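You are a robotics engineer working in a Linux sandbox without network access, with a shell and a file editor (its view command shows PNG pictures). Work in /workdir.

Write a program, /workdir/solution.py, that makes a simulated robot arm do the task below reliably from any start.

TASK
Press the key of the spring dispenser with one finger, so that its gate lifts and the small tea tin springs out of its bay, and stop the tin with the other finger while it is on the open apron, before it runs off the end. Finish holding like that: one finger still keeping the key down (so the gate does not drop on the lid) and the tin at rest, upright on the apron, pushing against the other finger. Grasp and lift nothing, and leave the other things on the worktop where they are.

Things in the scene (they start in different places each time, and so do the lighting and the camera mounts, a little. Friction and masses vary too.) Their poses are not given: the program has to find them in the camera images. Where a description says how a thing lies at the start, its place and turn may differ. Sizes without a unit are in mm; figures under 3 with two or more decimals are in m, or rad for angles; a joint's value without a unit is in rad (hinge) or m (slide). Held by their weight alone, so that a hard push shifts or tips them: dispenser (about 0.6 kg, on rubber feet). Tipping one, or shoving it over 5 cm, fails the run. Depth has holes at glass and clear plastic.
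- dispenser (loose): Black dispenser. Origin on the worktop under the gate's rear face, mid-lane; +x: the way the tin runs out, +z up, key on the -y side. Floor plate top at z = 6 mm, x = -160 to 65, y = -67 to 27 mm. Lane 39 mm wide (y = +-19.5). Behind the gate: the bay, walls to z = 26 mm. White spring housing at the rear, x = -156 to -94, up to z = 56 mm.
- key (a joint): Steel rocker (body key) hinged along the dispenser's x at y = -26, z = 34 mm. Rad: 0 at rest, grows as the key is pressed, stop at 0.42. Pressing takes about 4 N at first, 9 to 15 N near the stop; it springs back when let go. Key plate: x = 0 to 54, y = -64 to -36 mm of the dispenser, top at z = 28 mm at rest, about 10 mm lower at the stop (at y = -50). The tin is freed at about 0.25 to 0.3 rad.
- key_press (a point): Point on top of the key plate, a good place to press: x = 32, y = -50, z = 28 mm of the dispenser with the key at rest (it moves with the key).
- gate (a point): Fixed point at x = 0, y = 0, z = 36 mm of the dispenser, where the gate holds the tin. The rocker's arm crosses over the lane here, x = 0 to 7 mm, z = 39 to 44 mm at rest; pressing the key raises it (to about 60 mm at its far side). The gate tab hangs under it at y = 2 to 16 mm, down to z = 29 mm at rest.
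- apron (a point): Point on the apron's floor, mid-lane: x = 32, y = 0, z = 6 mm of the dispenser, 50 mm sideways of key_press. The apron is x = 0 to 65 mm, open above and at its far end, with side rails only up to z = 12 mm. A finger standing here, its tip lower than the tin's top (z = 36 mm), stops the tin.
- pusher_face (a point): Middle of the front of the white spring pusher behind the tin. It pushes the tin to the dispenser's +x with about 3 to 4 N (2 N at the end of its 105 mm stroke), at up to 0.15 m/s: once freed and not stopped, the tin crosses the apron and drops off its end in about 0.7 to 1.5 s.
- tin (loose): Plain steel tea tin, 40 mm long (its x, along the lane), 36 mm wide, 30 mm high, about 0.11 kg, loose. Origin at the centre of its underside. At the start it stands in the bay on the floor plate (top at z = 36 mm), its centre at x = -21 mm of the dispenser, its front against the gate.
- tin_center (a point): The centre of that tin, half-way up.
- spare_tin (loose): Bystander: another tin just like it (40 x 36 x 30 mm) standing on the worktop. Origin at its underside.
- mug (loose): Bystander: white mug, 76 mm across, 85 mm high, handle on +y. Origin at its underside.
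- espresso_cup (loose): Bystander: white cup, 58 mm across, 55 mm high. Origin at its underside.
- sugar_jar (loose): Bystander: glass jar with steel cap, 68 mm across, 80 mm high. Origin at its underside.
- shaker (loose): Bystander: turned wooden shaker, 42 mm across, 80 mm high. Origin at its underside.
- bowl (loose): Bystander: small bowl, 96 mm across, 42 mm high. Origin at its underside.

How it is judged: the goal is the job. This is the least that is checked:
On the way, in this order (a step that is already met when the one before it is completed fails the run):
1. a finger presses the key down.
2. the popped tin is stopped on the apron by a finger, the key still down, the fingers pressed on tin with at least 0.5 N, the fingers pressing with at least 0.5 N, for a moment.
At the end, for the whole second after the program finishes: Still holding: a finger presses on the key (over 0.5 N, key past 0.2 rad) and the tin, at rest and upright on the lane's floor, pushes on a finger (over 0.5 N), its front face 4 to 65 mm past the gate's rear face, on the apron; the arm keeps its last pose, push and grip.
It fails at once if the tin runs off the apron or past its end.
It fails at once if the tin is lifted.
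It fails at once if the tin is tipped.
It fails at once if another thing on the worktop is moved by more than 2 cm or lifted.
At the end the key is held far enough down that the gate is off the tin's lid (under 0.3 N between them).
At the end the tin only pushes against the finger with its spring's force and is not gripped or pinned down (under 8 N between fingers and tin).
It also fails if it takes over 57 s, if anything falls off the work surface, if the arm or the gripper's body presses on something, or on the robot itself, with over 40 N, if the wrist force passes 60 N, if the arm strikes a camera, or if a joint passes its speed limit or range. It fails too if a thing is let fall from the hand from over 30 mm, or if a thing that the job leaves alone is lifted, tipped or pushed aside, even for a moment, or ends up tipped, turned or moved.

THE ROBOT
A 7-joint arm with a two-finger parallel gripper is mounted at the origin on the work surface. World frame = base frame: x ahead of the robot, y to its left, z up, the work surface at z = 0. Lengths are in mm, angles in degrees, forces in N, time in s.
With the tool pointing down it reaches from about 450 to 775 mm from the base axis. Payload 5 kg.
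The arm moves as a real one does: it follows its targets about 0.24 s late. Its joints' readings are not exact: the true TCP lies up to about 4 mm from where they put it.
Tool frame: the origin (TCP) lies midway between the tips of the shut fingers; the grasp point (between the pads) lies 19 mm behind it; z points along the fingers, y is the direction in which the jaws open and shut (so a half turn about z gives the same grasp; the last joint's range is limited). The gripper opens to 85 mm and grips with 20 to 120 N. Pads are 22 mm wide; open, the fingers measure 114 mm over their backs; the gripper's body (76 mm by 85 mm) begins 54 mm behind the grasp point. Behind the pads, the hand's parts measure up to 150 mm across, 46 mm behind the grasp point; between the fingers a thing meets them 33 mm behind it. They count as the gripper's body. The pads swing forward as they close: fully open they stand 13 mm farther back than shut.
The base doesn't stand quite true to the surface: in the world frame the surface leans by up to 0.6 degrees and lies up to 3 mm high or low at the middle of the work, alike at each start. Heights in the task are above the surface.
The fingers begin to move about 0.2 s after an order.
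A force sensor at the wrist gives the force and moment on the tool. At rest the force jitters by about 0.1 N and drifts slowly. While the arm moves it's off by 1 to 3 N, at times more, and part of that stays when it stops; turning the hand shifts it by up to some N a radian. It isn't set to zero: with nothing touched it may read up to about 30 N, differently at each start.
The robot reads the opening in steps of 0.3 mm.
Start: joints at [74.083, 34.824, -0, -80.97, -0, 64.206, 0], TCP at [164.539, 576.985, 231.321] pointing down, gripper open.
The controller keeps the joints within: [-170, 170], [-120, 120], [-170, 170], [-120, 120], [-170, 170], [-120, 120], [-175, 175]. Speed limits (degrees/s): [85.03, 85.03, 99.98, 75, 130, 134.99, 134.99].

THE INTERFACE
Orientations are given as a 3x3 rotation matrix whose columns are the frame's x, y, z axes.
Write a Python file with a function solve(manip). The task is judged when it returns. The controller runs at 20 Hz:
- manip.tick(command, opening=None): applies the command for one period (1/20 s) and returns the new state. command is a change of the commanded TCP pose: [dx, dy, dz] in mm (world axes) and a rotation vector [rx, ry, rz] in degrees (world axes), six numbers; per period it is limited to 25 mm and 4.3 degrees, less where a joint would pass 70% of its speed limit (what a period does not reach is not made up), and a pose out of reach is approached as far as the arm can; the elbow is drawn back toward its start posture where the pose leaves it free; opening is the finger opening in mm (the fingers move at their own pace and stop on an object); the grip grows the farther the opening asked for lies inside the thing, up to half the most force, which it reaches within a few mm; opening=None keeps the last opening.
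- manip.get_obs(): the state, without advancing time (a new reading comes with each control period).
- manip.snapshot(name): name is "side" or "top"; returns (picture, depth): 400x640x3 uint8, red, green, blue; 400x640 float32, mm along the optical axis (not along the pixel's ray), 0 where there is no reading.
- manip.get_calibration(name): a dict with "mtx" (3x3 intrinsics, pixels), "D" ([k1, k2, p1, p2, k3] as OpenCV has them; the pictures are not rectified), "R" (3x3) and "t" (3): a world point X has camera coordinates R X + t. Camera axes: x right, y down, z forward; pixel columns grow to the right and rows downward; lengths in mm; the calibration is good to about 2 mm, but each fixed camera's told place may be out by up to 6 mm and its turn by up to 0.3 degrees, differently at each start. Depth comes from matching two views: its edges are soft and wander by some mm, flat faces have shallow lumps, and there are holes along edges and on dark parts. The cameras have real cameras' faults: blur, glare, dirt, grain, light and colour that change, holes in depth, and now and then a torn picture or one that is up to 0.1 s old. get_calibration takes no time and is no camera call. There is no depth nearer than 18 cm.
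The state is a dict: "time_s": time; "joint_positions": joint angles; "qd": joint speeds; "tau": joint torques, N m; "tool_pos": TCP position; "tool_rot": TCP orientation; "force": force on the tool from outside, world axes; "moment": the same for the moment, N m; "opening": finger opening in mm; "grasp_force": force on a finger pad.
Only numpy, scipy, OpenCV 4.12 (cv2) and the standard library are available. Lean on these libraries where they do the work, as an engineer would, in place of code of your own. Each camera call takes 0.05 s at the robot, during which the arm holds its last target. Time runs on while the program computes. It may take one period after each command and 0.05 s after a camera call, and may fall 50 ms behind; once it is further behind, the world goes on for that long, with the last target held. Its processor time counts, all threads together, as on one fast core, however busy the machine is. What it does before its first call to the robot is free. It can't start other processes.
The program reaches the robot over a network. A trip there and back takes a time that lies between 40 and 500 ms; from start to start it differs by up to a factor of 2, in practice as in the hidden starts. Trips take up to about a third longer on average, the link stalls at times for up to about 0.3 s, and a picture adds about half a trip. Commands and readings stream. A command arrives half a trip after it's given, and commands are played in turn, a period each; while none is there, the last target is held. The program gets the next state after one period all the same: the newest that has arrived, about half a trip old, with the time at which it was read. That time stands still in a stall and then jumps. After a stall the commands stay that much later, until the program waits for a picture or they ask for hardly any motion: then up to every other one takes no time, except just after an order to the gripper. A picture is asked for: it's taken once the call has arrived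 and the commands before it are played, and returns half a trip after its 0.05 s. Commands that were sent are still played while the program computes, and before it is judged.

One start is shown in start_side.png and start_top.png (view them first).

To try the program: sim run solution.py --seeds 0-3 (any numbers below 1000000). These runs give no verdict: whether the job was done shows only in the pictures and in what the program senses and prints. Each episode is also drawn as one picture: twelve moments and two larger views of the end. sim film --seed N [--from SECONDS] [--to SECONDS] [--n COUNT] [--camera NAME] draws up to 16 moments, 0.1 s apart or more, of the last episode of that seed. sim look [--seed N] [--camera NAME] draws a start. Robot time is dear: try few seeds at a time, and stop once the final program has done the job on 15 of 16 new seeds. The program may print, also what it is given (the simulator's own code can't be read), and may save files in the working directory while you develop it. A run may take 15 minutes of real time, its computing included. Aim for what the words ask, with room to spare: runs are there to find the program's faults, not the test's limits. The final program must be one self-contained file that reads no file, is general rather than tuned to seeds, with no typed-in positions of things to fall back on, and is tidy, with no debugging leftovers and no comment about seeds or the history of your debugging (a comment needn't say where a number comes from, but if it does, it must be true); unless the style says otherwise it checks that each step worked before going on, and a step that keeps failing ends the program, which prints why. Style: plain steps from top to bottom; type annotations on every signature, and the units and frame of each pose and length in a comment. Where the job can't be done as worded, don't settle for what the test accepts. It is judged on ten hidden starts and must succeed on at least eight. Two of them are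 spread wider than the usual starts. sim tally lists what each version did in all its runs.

View /workdir/start_side.png

View /workdir/start_top.png

```bash
cd /workdir; ls -la; sim --help; sim run --help; sim look --help; sim film --help; nproc; python -c "import matplotlib"
```

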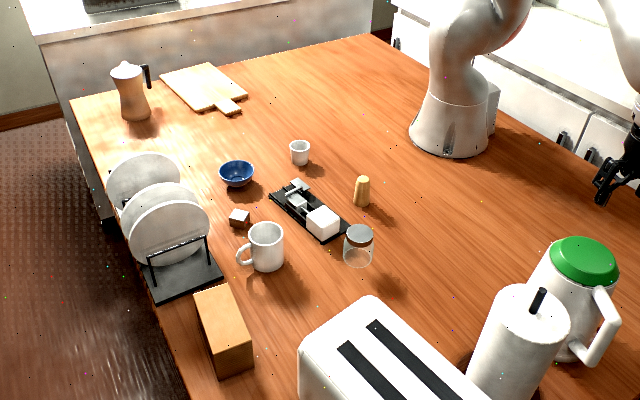

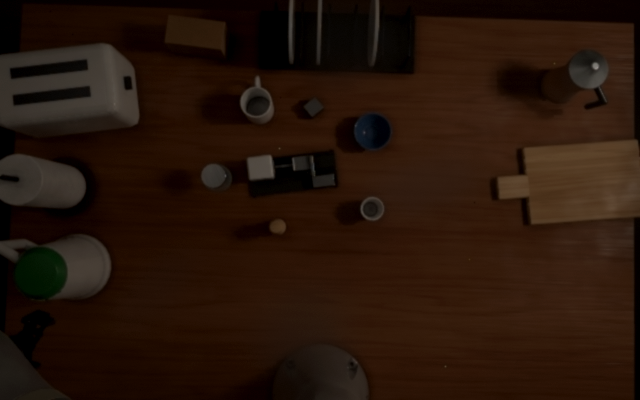

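```text
total 624
drwxr-xr-x  3 agent agent   4096 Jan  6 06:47 .
drwxr-xr-x 23 root  root    4096 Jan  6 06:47 ..
drwxr-xr-x  2 agent agent   4096 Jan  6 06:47 pics
-rw-r--r--  1 agent agent 394054 Jan  1  1970 start_side.png
-rw-r--r--  1 agent agent 229318 Jan  1  1970 start_top.png
usage: sim [-h] {run,look,film,tally} ...

positional arguments:
  {run,look,film,tally}

options:
  -h, --help            show this help message and exit
usage: sim run [-h] [--seeds SEEDS] [--film] program

positional arguments:
  program

options:
  -h, --help     show this help message and exit
  --seeds SEEDS
  --film
usage: sim look [-h] [--seed SEED] [--camera CAMERA]

options:
  -h, --help       show this help message and exit
  --seed SEED
  --camera CAMERA
usage: sim film [-h] [--seed SEED] [--from START] [--to STOP] [--n N]
                [--camera CAMERA]

options:
  -h, --help       show this help message and exit
  --seed SEED
  --from START
  --to STOP
  --n N
  --camera CAMERA
4
Traceback (most recent call last):
  File "<string>", line 1, in <module>
    import matplotlib
ModuleNotFoundError: No module named 'matplotlib'
```

```bash
cd /workdir; mkdir -p data; cat > cap.py <<'E'
import numpy as np, pickle, time, os
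def solve(manip):
    d={}
    for n in ("top","side"):
        d[n]=dict(cal=manip.get_calibration(n),shots=[manip.snapshot(n) for _ in range(5)])
    d['obs']=manip.get_obs()
    print(d['obs']); print(d['top']['cal'],d['side']['cal'])
    k=len(os.listdir('/workdir/data'))
    pickle.dump(d,open('/workdir/data/c_%d.pkl'%int(abs(d['top']['cal']['t'][0])*1000),'wb'))
    print(int(abs(d['top']['cal']['t'][0])*1000))
E
time sim run cap.py --seeds 0-5; ls data pics
```

```text
seed 0: ran (4.1 s)
  peaks (forces smoothed over 0.04 s; joint_speed as a share of its limit): {'wrist_N': 0.03, 'joint_speed': 0.0}
  printed:
    {'time_s': 2.725, 'joint_positions': array([ 7.40834963e+01,  3.48243821e+01, -2.45693623e-05, -8.09702722e+01,
            8.71377070e-05,  6.42055810e+01, -4.40528310e-05]), 'qd': array([ 0.01436639,  0.0210469 ,  0.00939684,  0.06581943, -0.01037397,
            0.0424646 , -0.02638875]), 'tau': array([ 2.51564580e-01, -5.78896831e+01, -4.28151546e-01,  2.39744694e+01,
           -6.30581214e-01, -2.15088864e-02,  5.61827979e-04]), 'tool_pos': array([164.53855013, 576.98684497, 231.32179411]), 'tool_rot': array([[ 2.74236466e-01,  9.61662290e-01, -2.20741117e-06],
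           [ 9.61662290e-01, -2.74236466e-01, -3.64050620e-06],
           [-4.10629017e-06, -1.12442452e-06, -1.00000000e+00]]), 'force': array([  4.78789115,   9.46225167, -16.05338558]), 'moment': array([ 0.23139071, -0.29047847, -0.09584228]), 'grasp_force': 0.0, 'opening': 85.34599999999999}
    {'mtx': array([[534.53,   0.  , 319.5 ],
           [  0.  , 534.53, 199.5 ],
           [  0.  ,   0.  ,   1.  ]]), 'D': array([0., 0., 0., 0., 0.]), 'R': array([[-0.00736843, -0.99995963,  0.00514289],
           [-0.99787085,  0.00701955, -0.06484203],
           [ 0.06480331, -0.00560973, -0.99788229]]), 't': array([  26.45855545,  505.38531086, 1309.61955699])} {'mtx': array([[489.59,   0.  , 316.41],
           [  0.  , 489.59, 177.19],
           [  0.  ,   0.  ,   1.  ]]), 'D': array([0., 0., 0., 0., 0.]), 'R': array([[-0.86717629,  0.49784677,  0.01240463],
           [ 0.29939998,  0.54109197, -0.78586203],
           [-0.39795092, -0.67776697, -0.61827744]]), 't': array([ 424.84993361, -121.59233532, 1515.51869457])}
    26458
seed 1: ran (4.56 s)
  peaks (forces smoothed over 0.04 s; joint_speed as a share of its limit): {'wrist_N': 0.03, 'joint_speed': 0.0}
  printed:
    {'time_s': 3.1667, 'joint_positions': array([ 7.40834893e+01,  3.48244231e+01, -9.49061280e-05, -8.09704987e+01,
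           -3.81556002e-05,  6.42056932e+01,  1.32988419e-04]), 'qd': array([-0.07919435, -0.07976827, -0.03298826, -0.01271665,  0.05000936,
           -0.04630328, -0.01831761]), 'tau': array([ 2.50138501e-01, -5.78847106e+01, -4.26237297e-01,  2.39775002e+01,
           -6.34791332e-01, -1.91354211e-02,  6.09686159e-03]), 'tool_pos': array([164.539157  , 576.98401992, 231.31994076]), 'tool_rot': array([[ 2.74239610e-01,  9.61661394e-01, -1.45721299e-06],
           [ 9.61661394e-01, -2.74239610e-01, -1.07456349e-05],
           [-1.07332877e-05,  1.54553324e-06, -1.00000000e+00]]), 'force': array([ 1.19885348, -8.99144188, -3.97754798]), 'moment': array([-0.09560534,  0.02286323, -0.09641683]), 'grasp_force': 0.0, 'opening': 85.34599999999999}
    {'mtx': array([[534.53,   0.  , 319.5 ],
           [  0.  , 534.53, 199.5 ],
           [  0.  ,   0.  ,   1.  ]]), 'D': array([0., 0., 0., 0., 0.]), 'R': array([[-0.02049548, -0.99978815,  0.00189392],
           [-0.997153  ,  0.02030389, -0.0726199 ],
           [ 0.07256606, -0.0033769 , -0.99735789]]), 't': array([  46.22075936,  498.04293686, 1328.52258585])} {'mtx': array([[489.59,   0.  , 316.41],
           [  0.  , 489.59, 177.19],
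           [  0.  ,   0.  ,   1.  ]]), 'D': array([0., 0., 0., 0., 0.]), 'R': array([[-0.85160928,  0.5236622 , -0.02322779],
           [ 0.34210662,  0.5216869 , -0.78154068],
           [-0.39714568, -0.67351368, -0.62342172]]), 't': array([ 408.12981525, -146.46973395, 1534.46462249])}
    46220
seed 2: ran (5.87 s)
  peaks (forces smoothed over 0.04 s; joint_speed as a share of its limit): {'wrist_N': 0.03, 'joint_speed': 0.0}
  printed:
    {'time_s': 4.4333, 'joint_positions': array([ 7.40835996e+01,  3.48243630e+01,  7.08978210e-05, -8.09704462e+01,
           -7.83928582e-05,  6.42055404e+01, -3.63100678e-05]), 'qd': array([ 0.07439822,  0.00990367, -0.01939739, -0.04904881,  0.02362486,
            0.00158486, -0.04050621]), 'tau': array([ 2.51332636e-01, -5.78977879e+01, -4.30805623e-01,  2.39736912e+01,
           -6.30881318e-01, -1.32619101e-02, -7.38504370e-03]), 'tool_pos': array([164.53702762, 576.98604915, 231.32090032]), 'tool_rot': array([[ 2.74232338e-01,  9.61663468e-01, -1.16792436e-06],
           [ 9.61663468e-01, -2.74232338e-01, -6.01094447e-06],
           [-6.10078833e-06,  5.25245167e-07, -1.00000000e+00]]), 'force': array([ -0.29519474,  -3.54011444, -13.41684341]), 'moment': array([ 0.10449308,  0.18086676, -0.04696886]), 'grasp_force': 0.0, 'opening': 85.34599999999999}
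    {'mtx': array([[534.53,   0.  , 319.5 ],
           [  0.  , 534.53, 199.5 ],
           [  0.  ,   0.  ,   1.  ]]), 'D': array([0., 0., 0., 0., 0.]), 'R': array([[ 0.01209745, -0.99958035,  0.02632052],
           [-0.99752324, -0.01388819, -0.06895286],
           [ 0.06928947, -0.02542117, -0.99727265]]), 't': array([  16.06492366,  506.50535657, 1337.09856292])} {'mtx': array([[489.59,   0.  , 316.41],
           [  0.  , 489.59, 177.19],
           [  0.  ,   0.  ,   1.  ]]), 'D': array([0., 0., 0., 0., 0.]), 'R': array([[-8.75014234e-01,  4.84097170e-01,  1.43895459e-04],
           [ 3.06524560e-01,  5.54278605e-01, -7.73833265e-01],
           [-3.74690252e-01, -6.77071014e-01, -6.33389341e-01]]), 't': array([ 443.07996435, -130.06389083, 1538.57630489])}
    16064
seed 3: ran (4.43 s)
  peaks (forces smoothed over 0.04 s; joint_speed as a share of its limit): {'wrist_N': 0.03, 'joint_speed': 0.0}
  printed:
    {'time_s': 3.05, 'joint_positions': array([ 7.40834824e+01,  3.48243415e+01,  3.49208524e-05, -8.09703387e+01,
           -1.17230691e-04,  6.42056229e+01, -1.82408868e-05]), 'qd': array([-0.02009418,  0.02668083, -0.04656938, -0.01153683, -0.08627119,
            0.02395048, -0.03855615]), 'tau': array([ 2.44053426e-01, -5.78971541e+01, -4.30070720e-01,  2.39701290e+01,
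           -6.32276174e-01, -2.47937657e-02,  3.53247648e-05]), 'tool_pos': array([164.53886367, 576.9860504 , 231.32180047]), 'tool_rot': array([[ 2.74234820e-01,  9.61662760e-01, -1.43112868e-08],
           [ 9.61662760e-01, -2.74234820e-01, -5.49856483e-06],
           [-5.29168968e-06,  1.49413531e-06, -1.00000000e+00]]), 'force': array([4.3352303 , 0.04675558, 0.31987642]), 'moment': array([ 0.00542422, -0.04673103, -0.03400177]), 'grasp_force': 0.0, 'opening': 85.34599999999999}
    {'mtx': array([[534.53,   0.  , 319.5 ],
           [  0.  , 534.53, 199.5 ],
           [  0.  ,   0.  ,   1.  ]]), 'D': array([0., 0., 0., 0., 0.]), 'R': array([[ 0.02344149, -0.99971662, -0.00414556],
           [-0.99880647, -0.02324201, -0.04295867],
           [ 0.04285014,  0.00514763, -0.99906825]]), 't': array([  36.73671972,  485.65458714, 1346.98587734])} {'mtx': array([[489.59,   0.  , 316.41],
           [  0.  , 489.59, 177.19],
           [  0.  ,   0.  ,   1.  ]]), 'D': array([0., 0., 0., 0., 0.]), 'R': array([[-8.71107846e-01,  4.91091693e-01, -2.63817402e-04],
           [ 2.95757025e-01,  5.24190463e-01, -7.98593852e-01],
           [-3.92044516e-01, -6.95739396e-01, -6.01870243e-01]]), 't': array([ 415.82540543,  -98.39863553, 1520.59269571])}
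    36736
seed 4: ran (4.4 s)
  peaks (forces smoothed over 0.04 s; joint_speed as a share of its limit): {'wrist_N': 0.03, 'joint_speed': 0.0}
  printed:
    {'time_s': 3.0167, 'joint_positions': array([ 7.40833876e+01,  3.48243540e+01,  1.14551518e-05, -8.09704044e+01,
            6.03009807e-05,  6.42056166e+01, -9.31285164e-06]), 'qd': array([-0.05761144, -0.01653718,  0.10995822,  0.00720978,  0.00105814,
            0.01612423, -0.03465673]), 'tau': array([ 2.52651911e-01, -5.78950446e+01, -4.30053368e-01,  2.39768899e+01,
           -6.36274808e-01, -2.18104011e-02, -4.36725183e-03]), 'tool_pos': array([164.53909163, 576.985427  , 231.32125759]), 'tool_rot': array([[ 2.74238182e-01,  9.61661801e-01, -2.81545985e-06],
           [ 9.61661801e-01, -2.74238183e-01, -6.00121955e-06],
           [-6.54325019e-06, -1.06175665e-06, -1.00000000e+00]]), 'force': array([-11.1171456 ,  -0.64173065,  -3.36469113]), 'moment': array([ 0.01074343,  0.34472039, -0.12196972]), 'grasp_force': 0.0, 'opening': 85.34599999999999}
    {'mtx': array([[534.53,   0.  , 319.5 ],
           [  0.  , 534.53, 199.5 ],
           [  0.  ,   0.  ,   1.  ]]), 'D': array([0., 0., 0., 0., 0.]), 'R': array([[ 0.013382  , -0.99983792, -0.01204395],
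           [-0.99685451, -0.01239915, -0.07827732],
           [ 0.0781153 ,  0.01305358, -0.99685887]]), 't': array([  39.26089568,  509.42204097, 1326.03036878])} {'mtx': array([[489.59,   0.  , 316.41],
           [  0.  , 489.59, 177.19],
           [  0.  ,   0.  ,   1.  ]]), 'D': array([0., 0., 0., 0., 0.]), 'R': array([[-0.84424956,  0.53594521,  0.00232429],
           [ 0.33133117,  0.5253295 , -0.78374012],
           [-0.42126278, -0.66090215, -0.62108455]]), 't': array([ 395.91063118, -115.89037426, 1542.2230302 ])}
    39260
seed 5: ran (5.3 s)
  peaks (forces smoothed over 0.04 s; joint_speed as a share of its limit): {'wrist_N': 0.03, 'joint_speed': 0.0}
  printed:
    {'time_s': 3.8833, 'joint_positions': array([ 7.40834326e+01,  3.48243401e+01, -3.60659425e-06, -8.09704882e+01,
           -6.35426372e-05,  6.42055249e+01, -7.37968985e-05]), 'qd': array([ 4.07509891e-02, -3.62465221e-02,  5.09598812e-02, -3.49211652e-02,
           -1.43592611e-02, -3.04487496e-02, -8.36721587e-05]), 'tau': array([ 2.47166032e-01, -5.78958347e+01, -4.30986238e-01,  2.39759450e+01,
           -6.32874322e-01, -1.16650792e-02,  1.00227382e-02]), 'tool_pos': array([164.53929106, 576.98518006, 231.32087552]), 'tool_rot': array([[ 2.74235647e-01,  9.61662524e-01, -6.95918080e-07],
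           [ 9.61662524e-01, -2.74235647e-01, -6.21253855e-06],
           [-6.16521105e-06,  1.03446119e-06, -1.00000000e+00]]), 'force': array([  2.08701654, -11.14249708,  -2.11283589]), 'moment': array([-0.65503273, -0.21655155,  0.45769019]), 'grasp_force': 0.0, 'opening': 85.34599999999999}
    {'mtx': array([[534.53,   0.  , 319.5 ],
           [  0.  , 534.53, 199.5 ],
           [  0.  ,   0.  ,   1.  ]]), 'D': array([0., 0., 0., 0., 0.]), 'R': array([[-0.01620671, -0.9996942 ,  0.01867769],
           [-0.99809218,  0.01506205, -0.05987607],
           [ 0.05957643, -0.01961245, -0.99803106]]), 't': array([  33.24047657,  492.28741915, 1324.60451292])} {'mtx': array([[489.59,   0.  , 316.41],
           [  0.  , 489.59, 177.19],
           [  0.  ,   0.  ,   1.  ]]), 'D': array([0., 0., 0., 0., 0.]), 'R': array([[-0.85816996,  0.51276931, -0.02473749],
           [ 0.3331505 ,  0.51960361, -0.78678005],
           [-0.39058297, -0.68343231, -0.61673756]]), 't': array([ 412.00583724, -120.81512238, 1524.83397445])}
    33240
6 run
data:
c_16064.pkl
c_26458.pkl
c_33240.pkl
c_36736.pkl
c_39260.pkl
c_46220.pkl

pics:

real	0m22.270s
user	0m0.026s
sys	0m0.018s
```

```bash
cd /workdir; cat > viz.py <<'E'
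import numpy as np,cv2,pickle,glob
def cloud(dep,cal):
    K=cal['mtx'];v,u=np.mgrid[:400,:640]
    P=np.stack([(u-K[0,2])/K[0,0]*dep,(v-K[1,2])/K[1,1]*dep,dep],-1)
    return (P-cal['t'])@cal['R']
def proj(X,cal):
    p=(np.asarray(X)@cal['R'].T+cal['t'])@cal['mtx'].T
    return p[...,:2]/p[...,2:]
if __name__=='__main__':
  for cam in('top','side'):
    rows=[]
    for f in sorted(glob.glob('data/c_*.pkl')):
        d=pickle.load(open(f,'rb'))[cam]
        im=np.median([s[0] for s in d['shots']],0)
        D=np.array([s[1] for s in d['shots']]);D[D==0]=np.nan
        dep=np.nanmedian(D,0)
        z=cloud(dep,d['cal'])[...,2]
        u,v=proj([600,0,0],d['cal']).astype(int)
        sl=np.s_[v-70:v+70,u-100:u+100]
        a=im[sl][...,::-1];a=(np.clip(a/np.percentile(a,99.5),0,1)**.7*255).astype('u1')
        b=cv2.applyColorMap(np.clip((np.nan_to_num(z[sl])+10)*3.4,0,255).astype('u1'),cv2.COLORMAP_TURBO);b[np.isnan(z[sl])]=0
        rows.append(cv2.resize(np.hstack([a,b]),None,fx=2.5,fy=2.5,interpolation=cv2.INTER_CUBIC))
    cv2.imwrite(f'v_{cam}.png',np.hstack([np.vstack(rows[:3]),np.vstack(rows[3:6])]))
E
python viz.py 2>/dev/null
```

View /workdir/v_top.png

View /workdir/v_side.png

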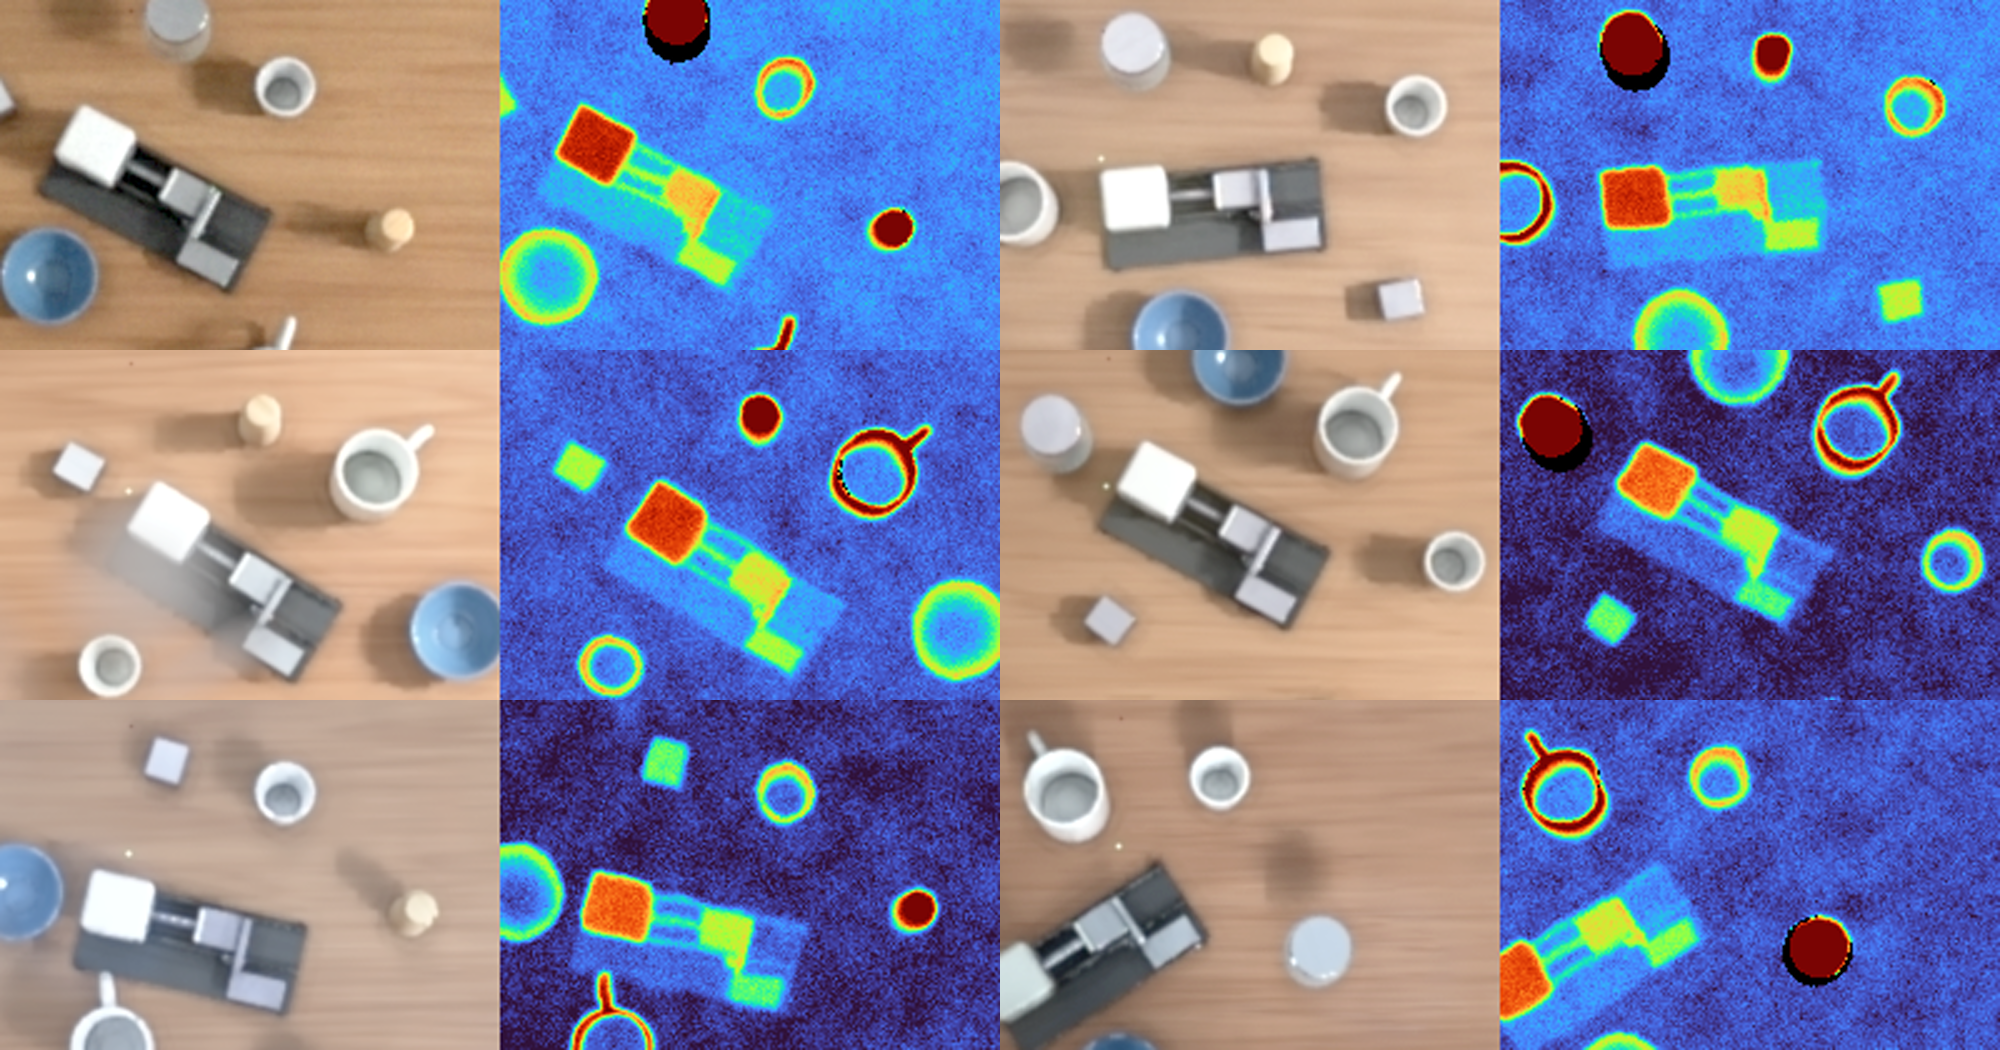

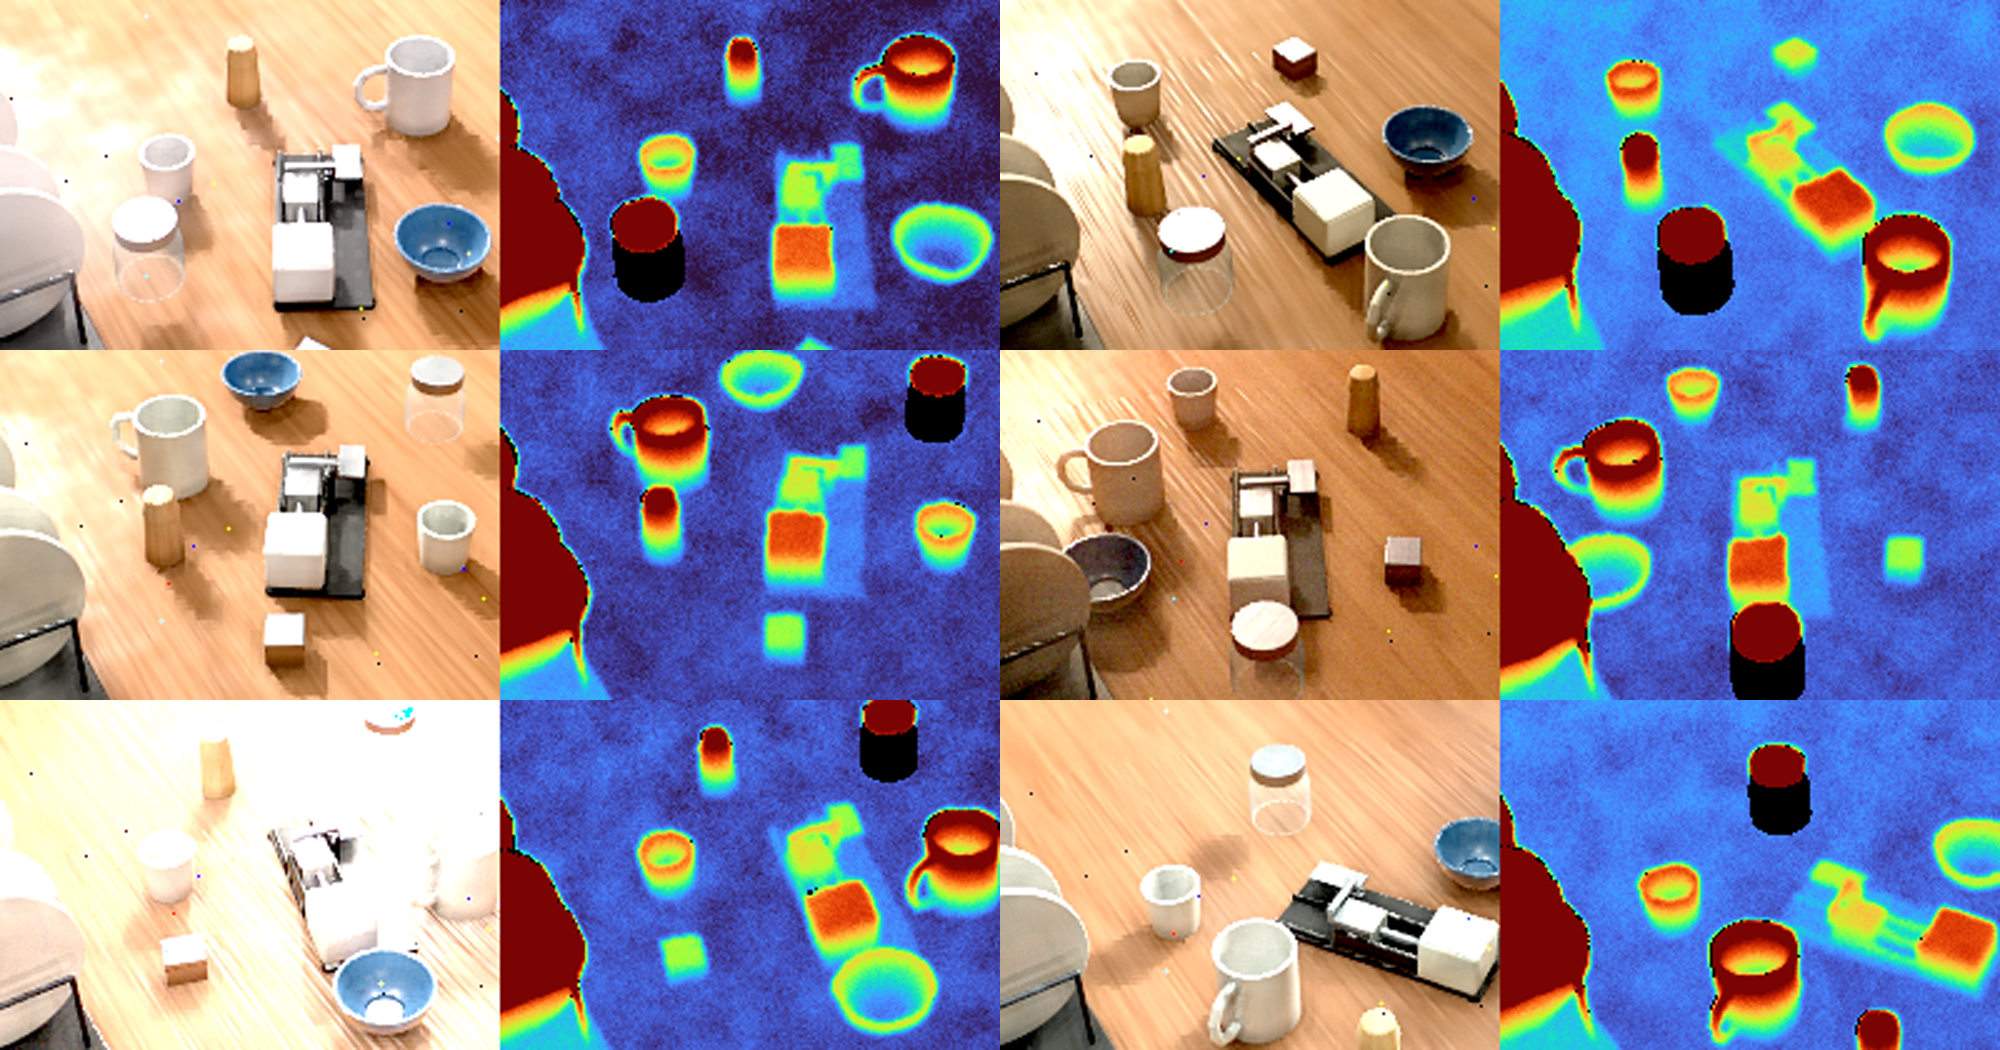

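```bash
cd /workdir; cat > per.py <<'E'
import numpy as np,cv2,pickle,glob,time
from scipy.optimize import least_squares
from scipy.spatial.transform import Rotation
from viz import cloud,proj
BOX=np.array([[-160,65,-67,27,0,6],[-156,-94,-28,28,6,56],[-94,0,19.5,24,6,26],[-94,0,-24,-19.5,6,26],
 [-41,-1,-18,18,6,36],[0,7,-30,18,39,44],[0,54,-64,-36,24,28],[0,65,19.5,24,6,12],[0,65,-24,-19.5,6,12],[-94,-41,-4,4,17,25],[0,7,-36,-22,24,39]],float)
def rz(a): return Rotation.from_euler('z',a,degrees=True).as_matrix()
def med(shots):
    D=np.ma.masked_equal(np.array([s[1] for s in shots]),0)
    return np.ma.median(D,0).filled(np.nan)
def coarse(dep,cal):
    P=cloud(dep,cal).reshape(-1,3);P=P[np.isfinite(P[:,2])]
    m=(P[:,0]>300)&(P[:,0]<900)&(abs(P[:,1])<450);P=P[m]
    z0=np.median(P[:,2])
    g=4.
    from scipy.stats import binned_statistic_2d
    H=binned_statistic_2d(P[:,0],P[:,1],np.clip(P[:,2]-z0,0,70),bins=[np.arange(300,901,g),np.arange(-450,451,g)]).statistic
    H=np.nan_to_num(H).astype('f4')
    a=np.arange(-34,35)*g;X,Y=np.meshgrid(a,a,indexing='ij');res=[]
    for yaw in range(-180,180,5):
        c,s=np.cos(np.radians(yaw)),np.sin(np.radians(yaw))
        x=c*X+s*Y-48;y=-s*X+c*Y-20
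        T=np.zeros_like(X)
        for b in BOX:T=np.maximum(T,b[5]*((x>b[0])&(x<b[1])&(y>b[2])&(y<b[3])))
        M=((x>-166)&(x<71)&(y>-73)&(y<35))
        r=cv2.matchTemplate(H,T.astype('f4'),cv2.TM_SQDIFF,mask=M.astype('f4'))/M.sum()
        i,j=np.unravel_index(r.argmin(),r.shape)
        p=np.array([300+(i+34.5)*g,-450+(j+34.5)*g,z0])+rz(yaw)@[48,20,0]
        res.append((r.min()**.5,*p,yaw))
    res=np.array(res);b=res[res[:,0].argmin()]
    print('coarse',b.round(1),res[abs((res[:,4]-b[4]+180)%360-180)>30,0].min())
    return b[1:]
def cast(o,d,boxes):
    inv=1/d;t=np.full(d.shape[1:],np.inf,'f4')
    for b in boxes:
        a=(b[0::2]-o).astype('f4')[:,None,None]*inv;c=(b[1::2]-o).astype('f4')[:,None,None]*inv
        n=np.minimum(a,c).max(0);f=np.maximum(a,c).min(0)
        t=np.where(n<f,np.minimum(t,n),t)
    return t
def fit(dep,cal,p0,boxes=BOX,sig=1.,show=False):
    K=cal['mtx'];C=-cal['R'].T@cal['t']
    cor=np.array([[x,y,z] for x in(-168,73) for y in(-75,38) for z in (0,)]+[[x,y,62] for x in(-164,-90) for y in(-34,34)]+[[60,-70,32],[10,25,48]])
    uv=proj(cor@rz(p0[3]).T+p0[:3],cal)
    u0,v0=np.floor(uv.min(0)).astype(int);u1,v1=np.ceil(uv.max(0)).astype(int)
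    D=dep[v0:v1,u0:u1];M=np.zeros(D.shape,'u1');cv2.fillConvexPoly(M,cv2.convexHull((uv-[u0,v0]).astype('i4')),1)
    M=(M>0)&np.isfinite(D)
    v,u=np.mgrid[v0-.25:v1-.5:.5,u0-.25:u1-.5:.5]
    rays=np.stack([(u-K[0,2])/K[0,0],(v-K[1,2])/K[1,1],np.ones_like(u)],-1)@cal['R']
    def ren(p):
        R=rz(p[3]);o=(C-p[:3])@R;d=np.ascontiguousarray((rays@R).transpose(2,0,1),'f4')
        t=np.minimum(cast(o,d,boxes),-o[2]/d[2]).astype('f4')
        return cv2.GaussianBlur(cv2.resize(t,D.shape[::-1],interpolation=cv2.INTER_AREA),(0,0),sig)
    f=lambda p:(ren(p)-D)[M]
    jac=lambda p:np.stack([(f(p+e)-f(p-e))/(2*e.sum()) for e in np.diag([1,1,1,.5])],1)
    r=least_squares(f,p0,jac,loss='cauchy',f_scale=4,max_nfev=15,xtol=1e-5)
    return r.x,np.mean(np.minimum(abs(r.fun),10)),np.where(M,ren(r.x)-D,0)
if __name__=='__main__':
  acc=[];ims=[]
  for f in sorted(glob.glob('data/c_*.pkl')):
    d=pickle.load(open(f,'rb'));t=time.time()
    dt=med(d['top']['shots']);ds=med(d['side']['shots'])
    p=coarse(dt,d['top']['cal']);t1=time.time()
    pt,e,r1=fit(dt,d['top']['cal'],p);ps,e2,r2=fit(ds,d['side']['cal'],pt)
    print(pt.round(1),ps.round(1),(ps-pt).round(1),e,e2,t1-t,time.time()-t1)
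    print([ (round(fit(dt,d['top']['cal'],pt,sig=s)[1],2),round(fit(ds,d['side']['cal'],ps,sig=s)[1],2)) for s in(.5,.75,1,1.4)])
    P=(cloud(dt,d['top']['cal']).reshape(-1,3)-pt[:3])@rz(pt[3]);acc.append(P[np.isfinite(P[:,0])])
    can=np.zeros((130,260))
    can[:r1.shape[0],:r1.shape[1]]=r1;can[:r2.shape[0],130:130+r2.shape[1]]=r2[:,:130];ims.append(can)
  im=np.vstack([np.hstack(ims[:2]),np.hstack(ims[2:4]),np.hstack(ims[4:6])])
  cv2.imwrite('r.png',cv2.resize(cv2.applyColorMap(np.clip(im*8+128,0,255).astype('u1'),cv2.COLORMAP_JET),None,fx=3,fy=3,interpolation=0))
  P=np.vstack(acc);from scipy.stats import binned_statistic_2d
  H=binned_statistic_2d(P[:,1],P[:,0],P[:,2],'median',bins=[np.arange(-80,41,2),np.arange(-170,81,2)]).statistic
  im=cv2.resize(cv2.applyColorMap(np.clip(np.nan_to_num(H)*4+10,0,255).astype('u1'),cv2.COLORMAP_TURBO),None,fx=12,fy=12,interpolation=0)
  for b in BOX:cv2.rectangle(im,(int((b[0]+170)*6),int((b[2]+80)*6)),(int((b[1]+170)*6),int((b[3]+80)*6)),(255,255,255),1)
  cv2.imwrite('h.png',im[::-1])
E
python per.py
```

View /workdir/h.png

View /workdir/r.png

```text
coarse [   8.5  571.8   48.     2.9 -115. ] 12.962491204036807
[ 567.7   46.8    2.6 -117. ] [ 568.7   50.    -6.5 -116.9] [ 1.   3.1 -9.1  0.1] 2.2087467 2.5952597 0.6855354309082031 0.1355135440826416
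[(np.float32(2.68), np.float32(2.9)), (np.float32(2.38), np.float32(2.66)), (np.float32(2.21), np.float32(2.57)), (np.float32(2.25), np.float32(2.75))]
coarse [   8.7  535.3  -23.6   -1.7 -120. ] 12.779376389834939
[ 533.1  -23.9   -1.5 -121.9] [ 525.6  -25.7   -4.  -122.2] [-7.5 -1.7 -2.5 -0.3] 2.3009667 2.6028385 0.34049201011657715 0.14829349517822266
[(np.float32(2.65), np.float32(2.97)), (np.float32(2.43), np.float32(2.73)), (np.float32(2.31), np.float32(2.61)), (np.float32(2.35), np.float32(2.76))]
coarse [   8.4  536.9   12.5   -6.3 -105. ] 13.869733200882791
[ 538.9   13.    -6.5 -103.3] [ 541.    14.2   -2.8 -103.1] [2.1 1.2 3.7 0.2] 2.287198 3.788857 0.3025960922241211 0.1468806266784668
[(np.float32(2.69), np.float32(3.84)), (np.float32(2.43), np.float32(3.76)), (np.float32(2.29), np.float32(3.72)), (np.float32(2.32), np.float32(3.84))]
coarse [  8.1 586.1  -6.1   1.6 -85. ] 14.035392273362582
[ 5.856e+02 -7.100e+00  4.000e-01 -8.310e+01] [583.5  -2.3   1.6 -83.6] [-2.1  4.8  1.2 -0.5] 2.3772798 3.4069862 0.31711673736572266 0.14524197578430176
[(np.float32(2.76), np.float32(3.73)), (np.float32(2.5), np.float32(3.56)), (np.float32(2.36), np.float32(3.49)), (np.float32(2.42), np.float32(3.64))]
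coarse [   8.8  583.3  -11.6   -6.7 -120. ] 15.330886974257274
[ 583.8  -12.1   -7.  -117.8] [ 584.3  -17.3   -1.9 -117.3] [ 0.5 -5.2  5.   0.6] 2.3548784 3.8569074 0.3114941120147705 0.17175078392028809
[(np.float32(2.76), np.float32(4.02)), (np.float32(2.52), np.float32(3.77)), (np.float32(2.36), np.float32(3.67)), (np.float32(2.37), np.float32(3.81))]
coarse [  8.8 559.3 136.4  -2.7 -60. ] 14.425393928329457
[560.9 134.6  -2.8 -58.4] [566.2 124.5  -1.5 -58.9] [  5.3 -10.1   1.3  -0.5] 2.2311203 2.9700534 0.3254969120025635 0.13979697227478027
[(np.float32(2.67), np.float32(3.23)), (np.float32(2.41), np.float32(3.16)), (np.float32(2.25), np.float32(3.11)), (np.float32(2.27), np.float32(3.22))]
```

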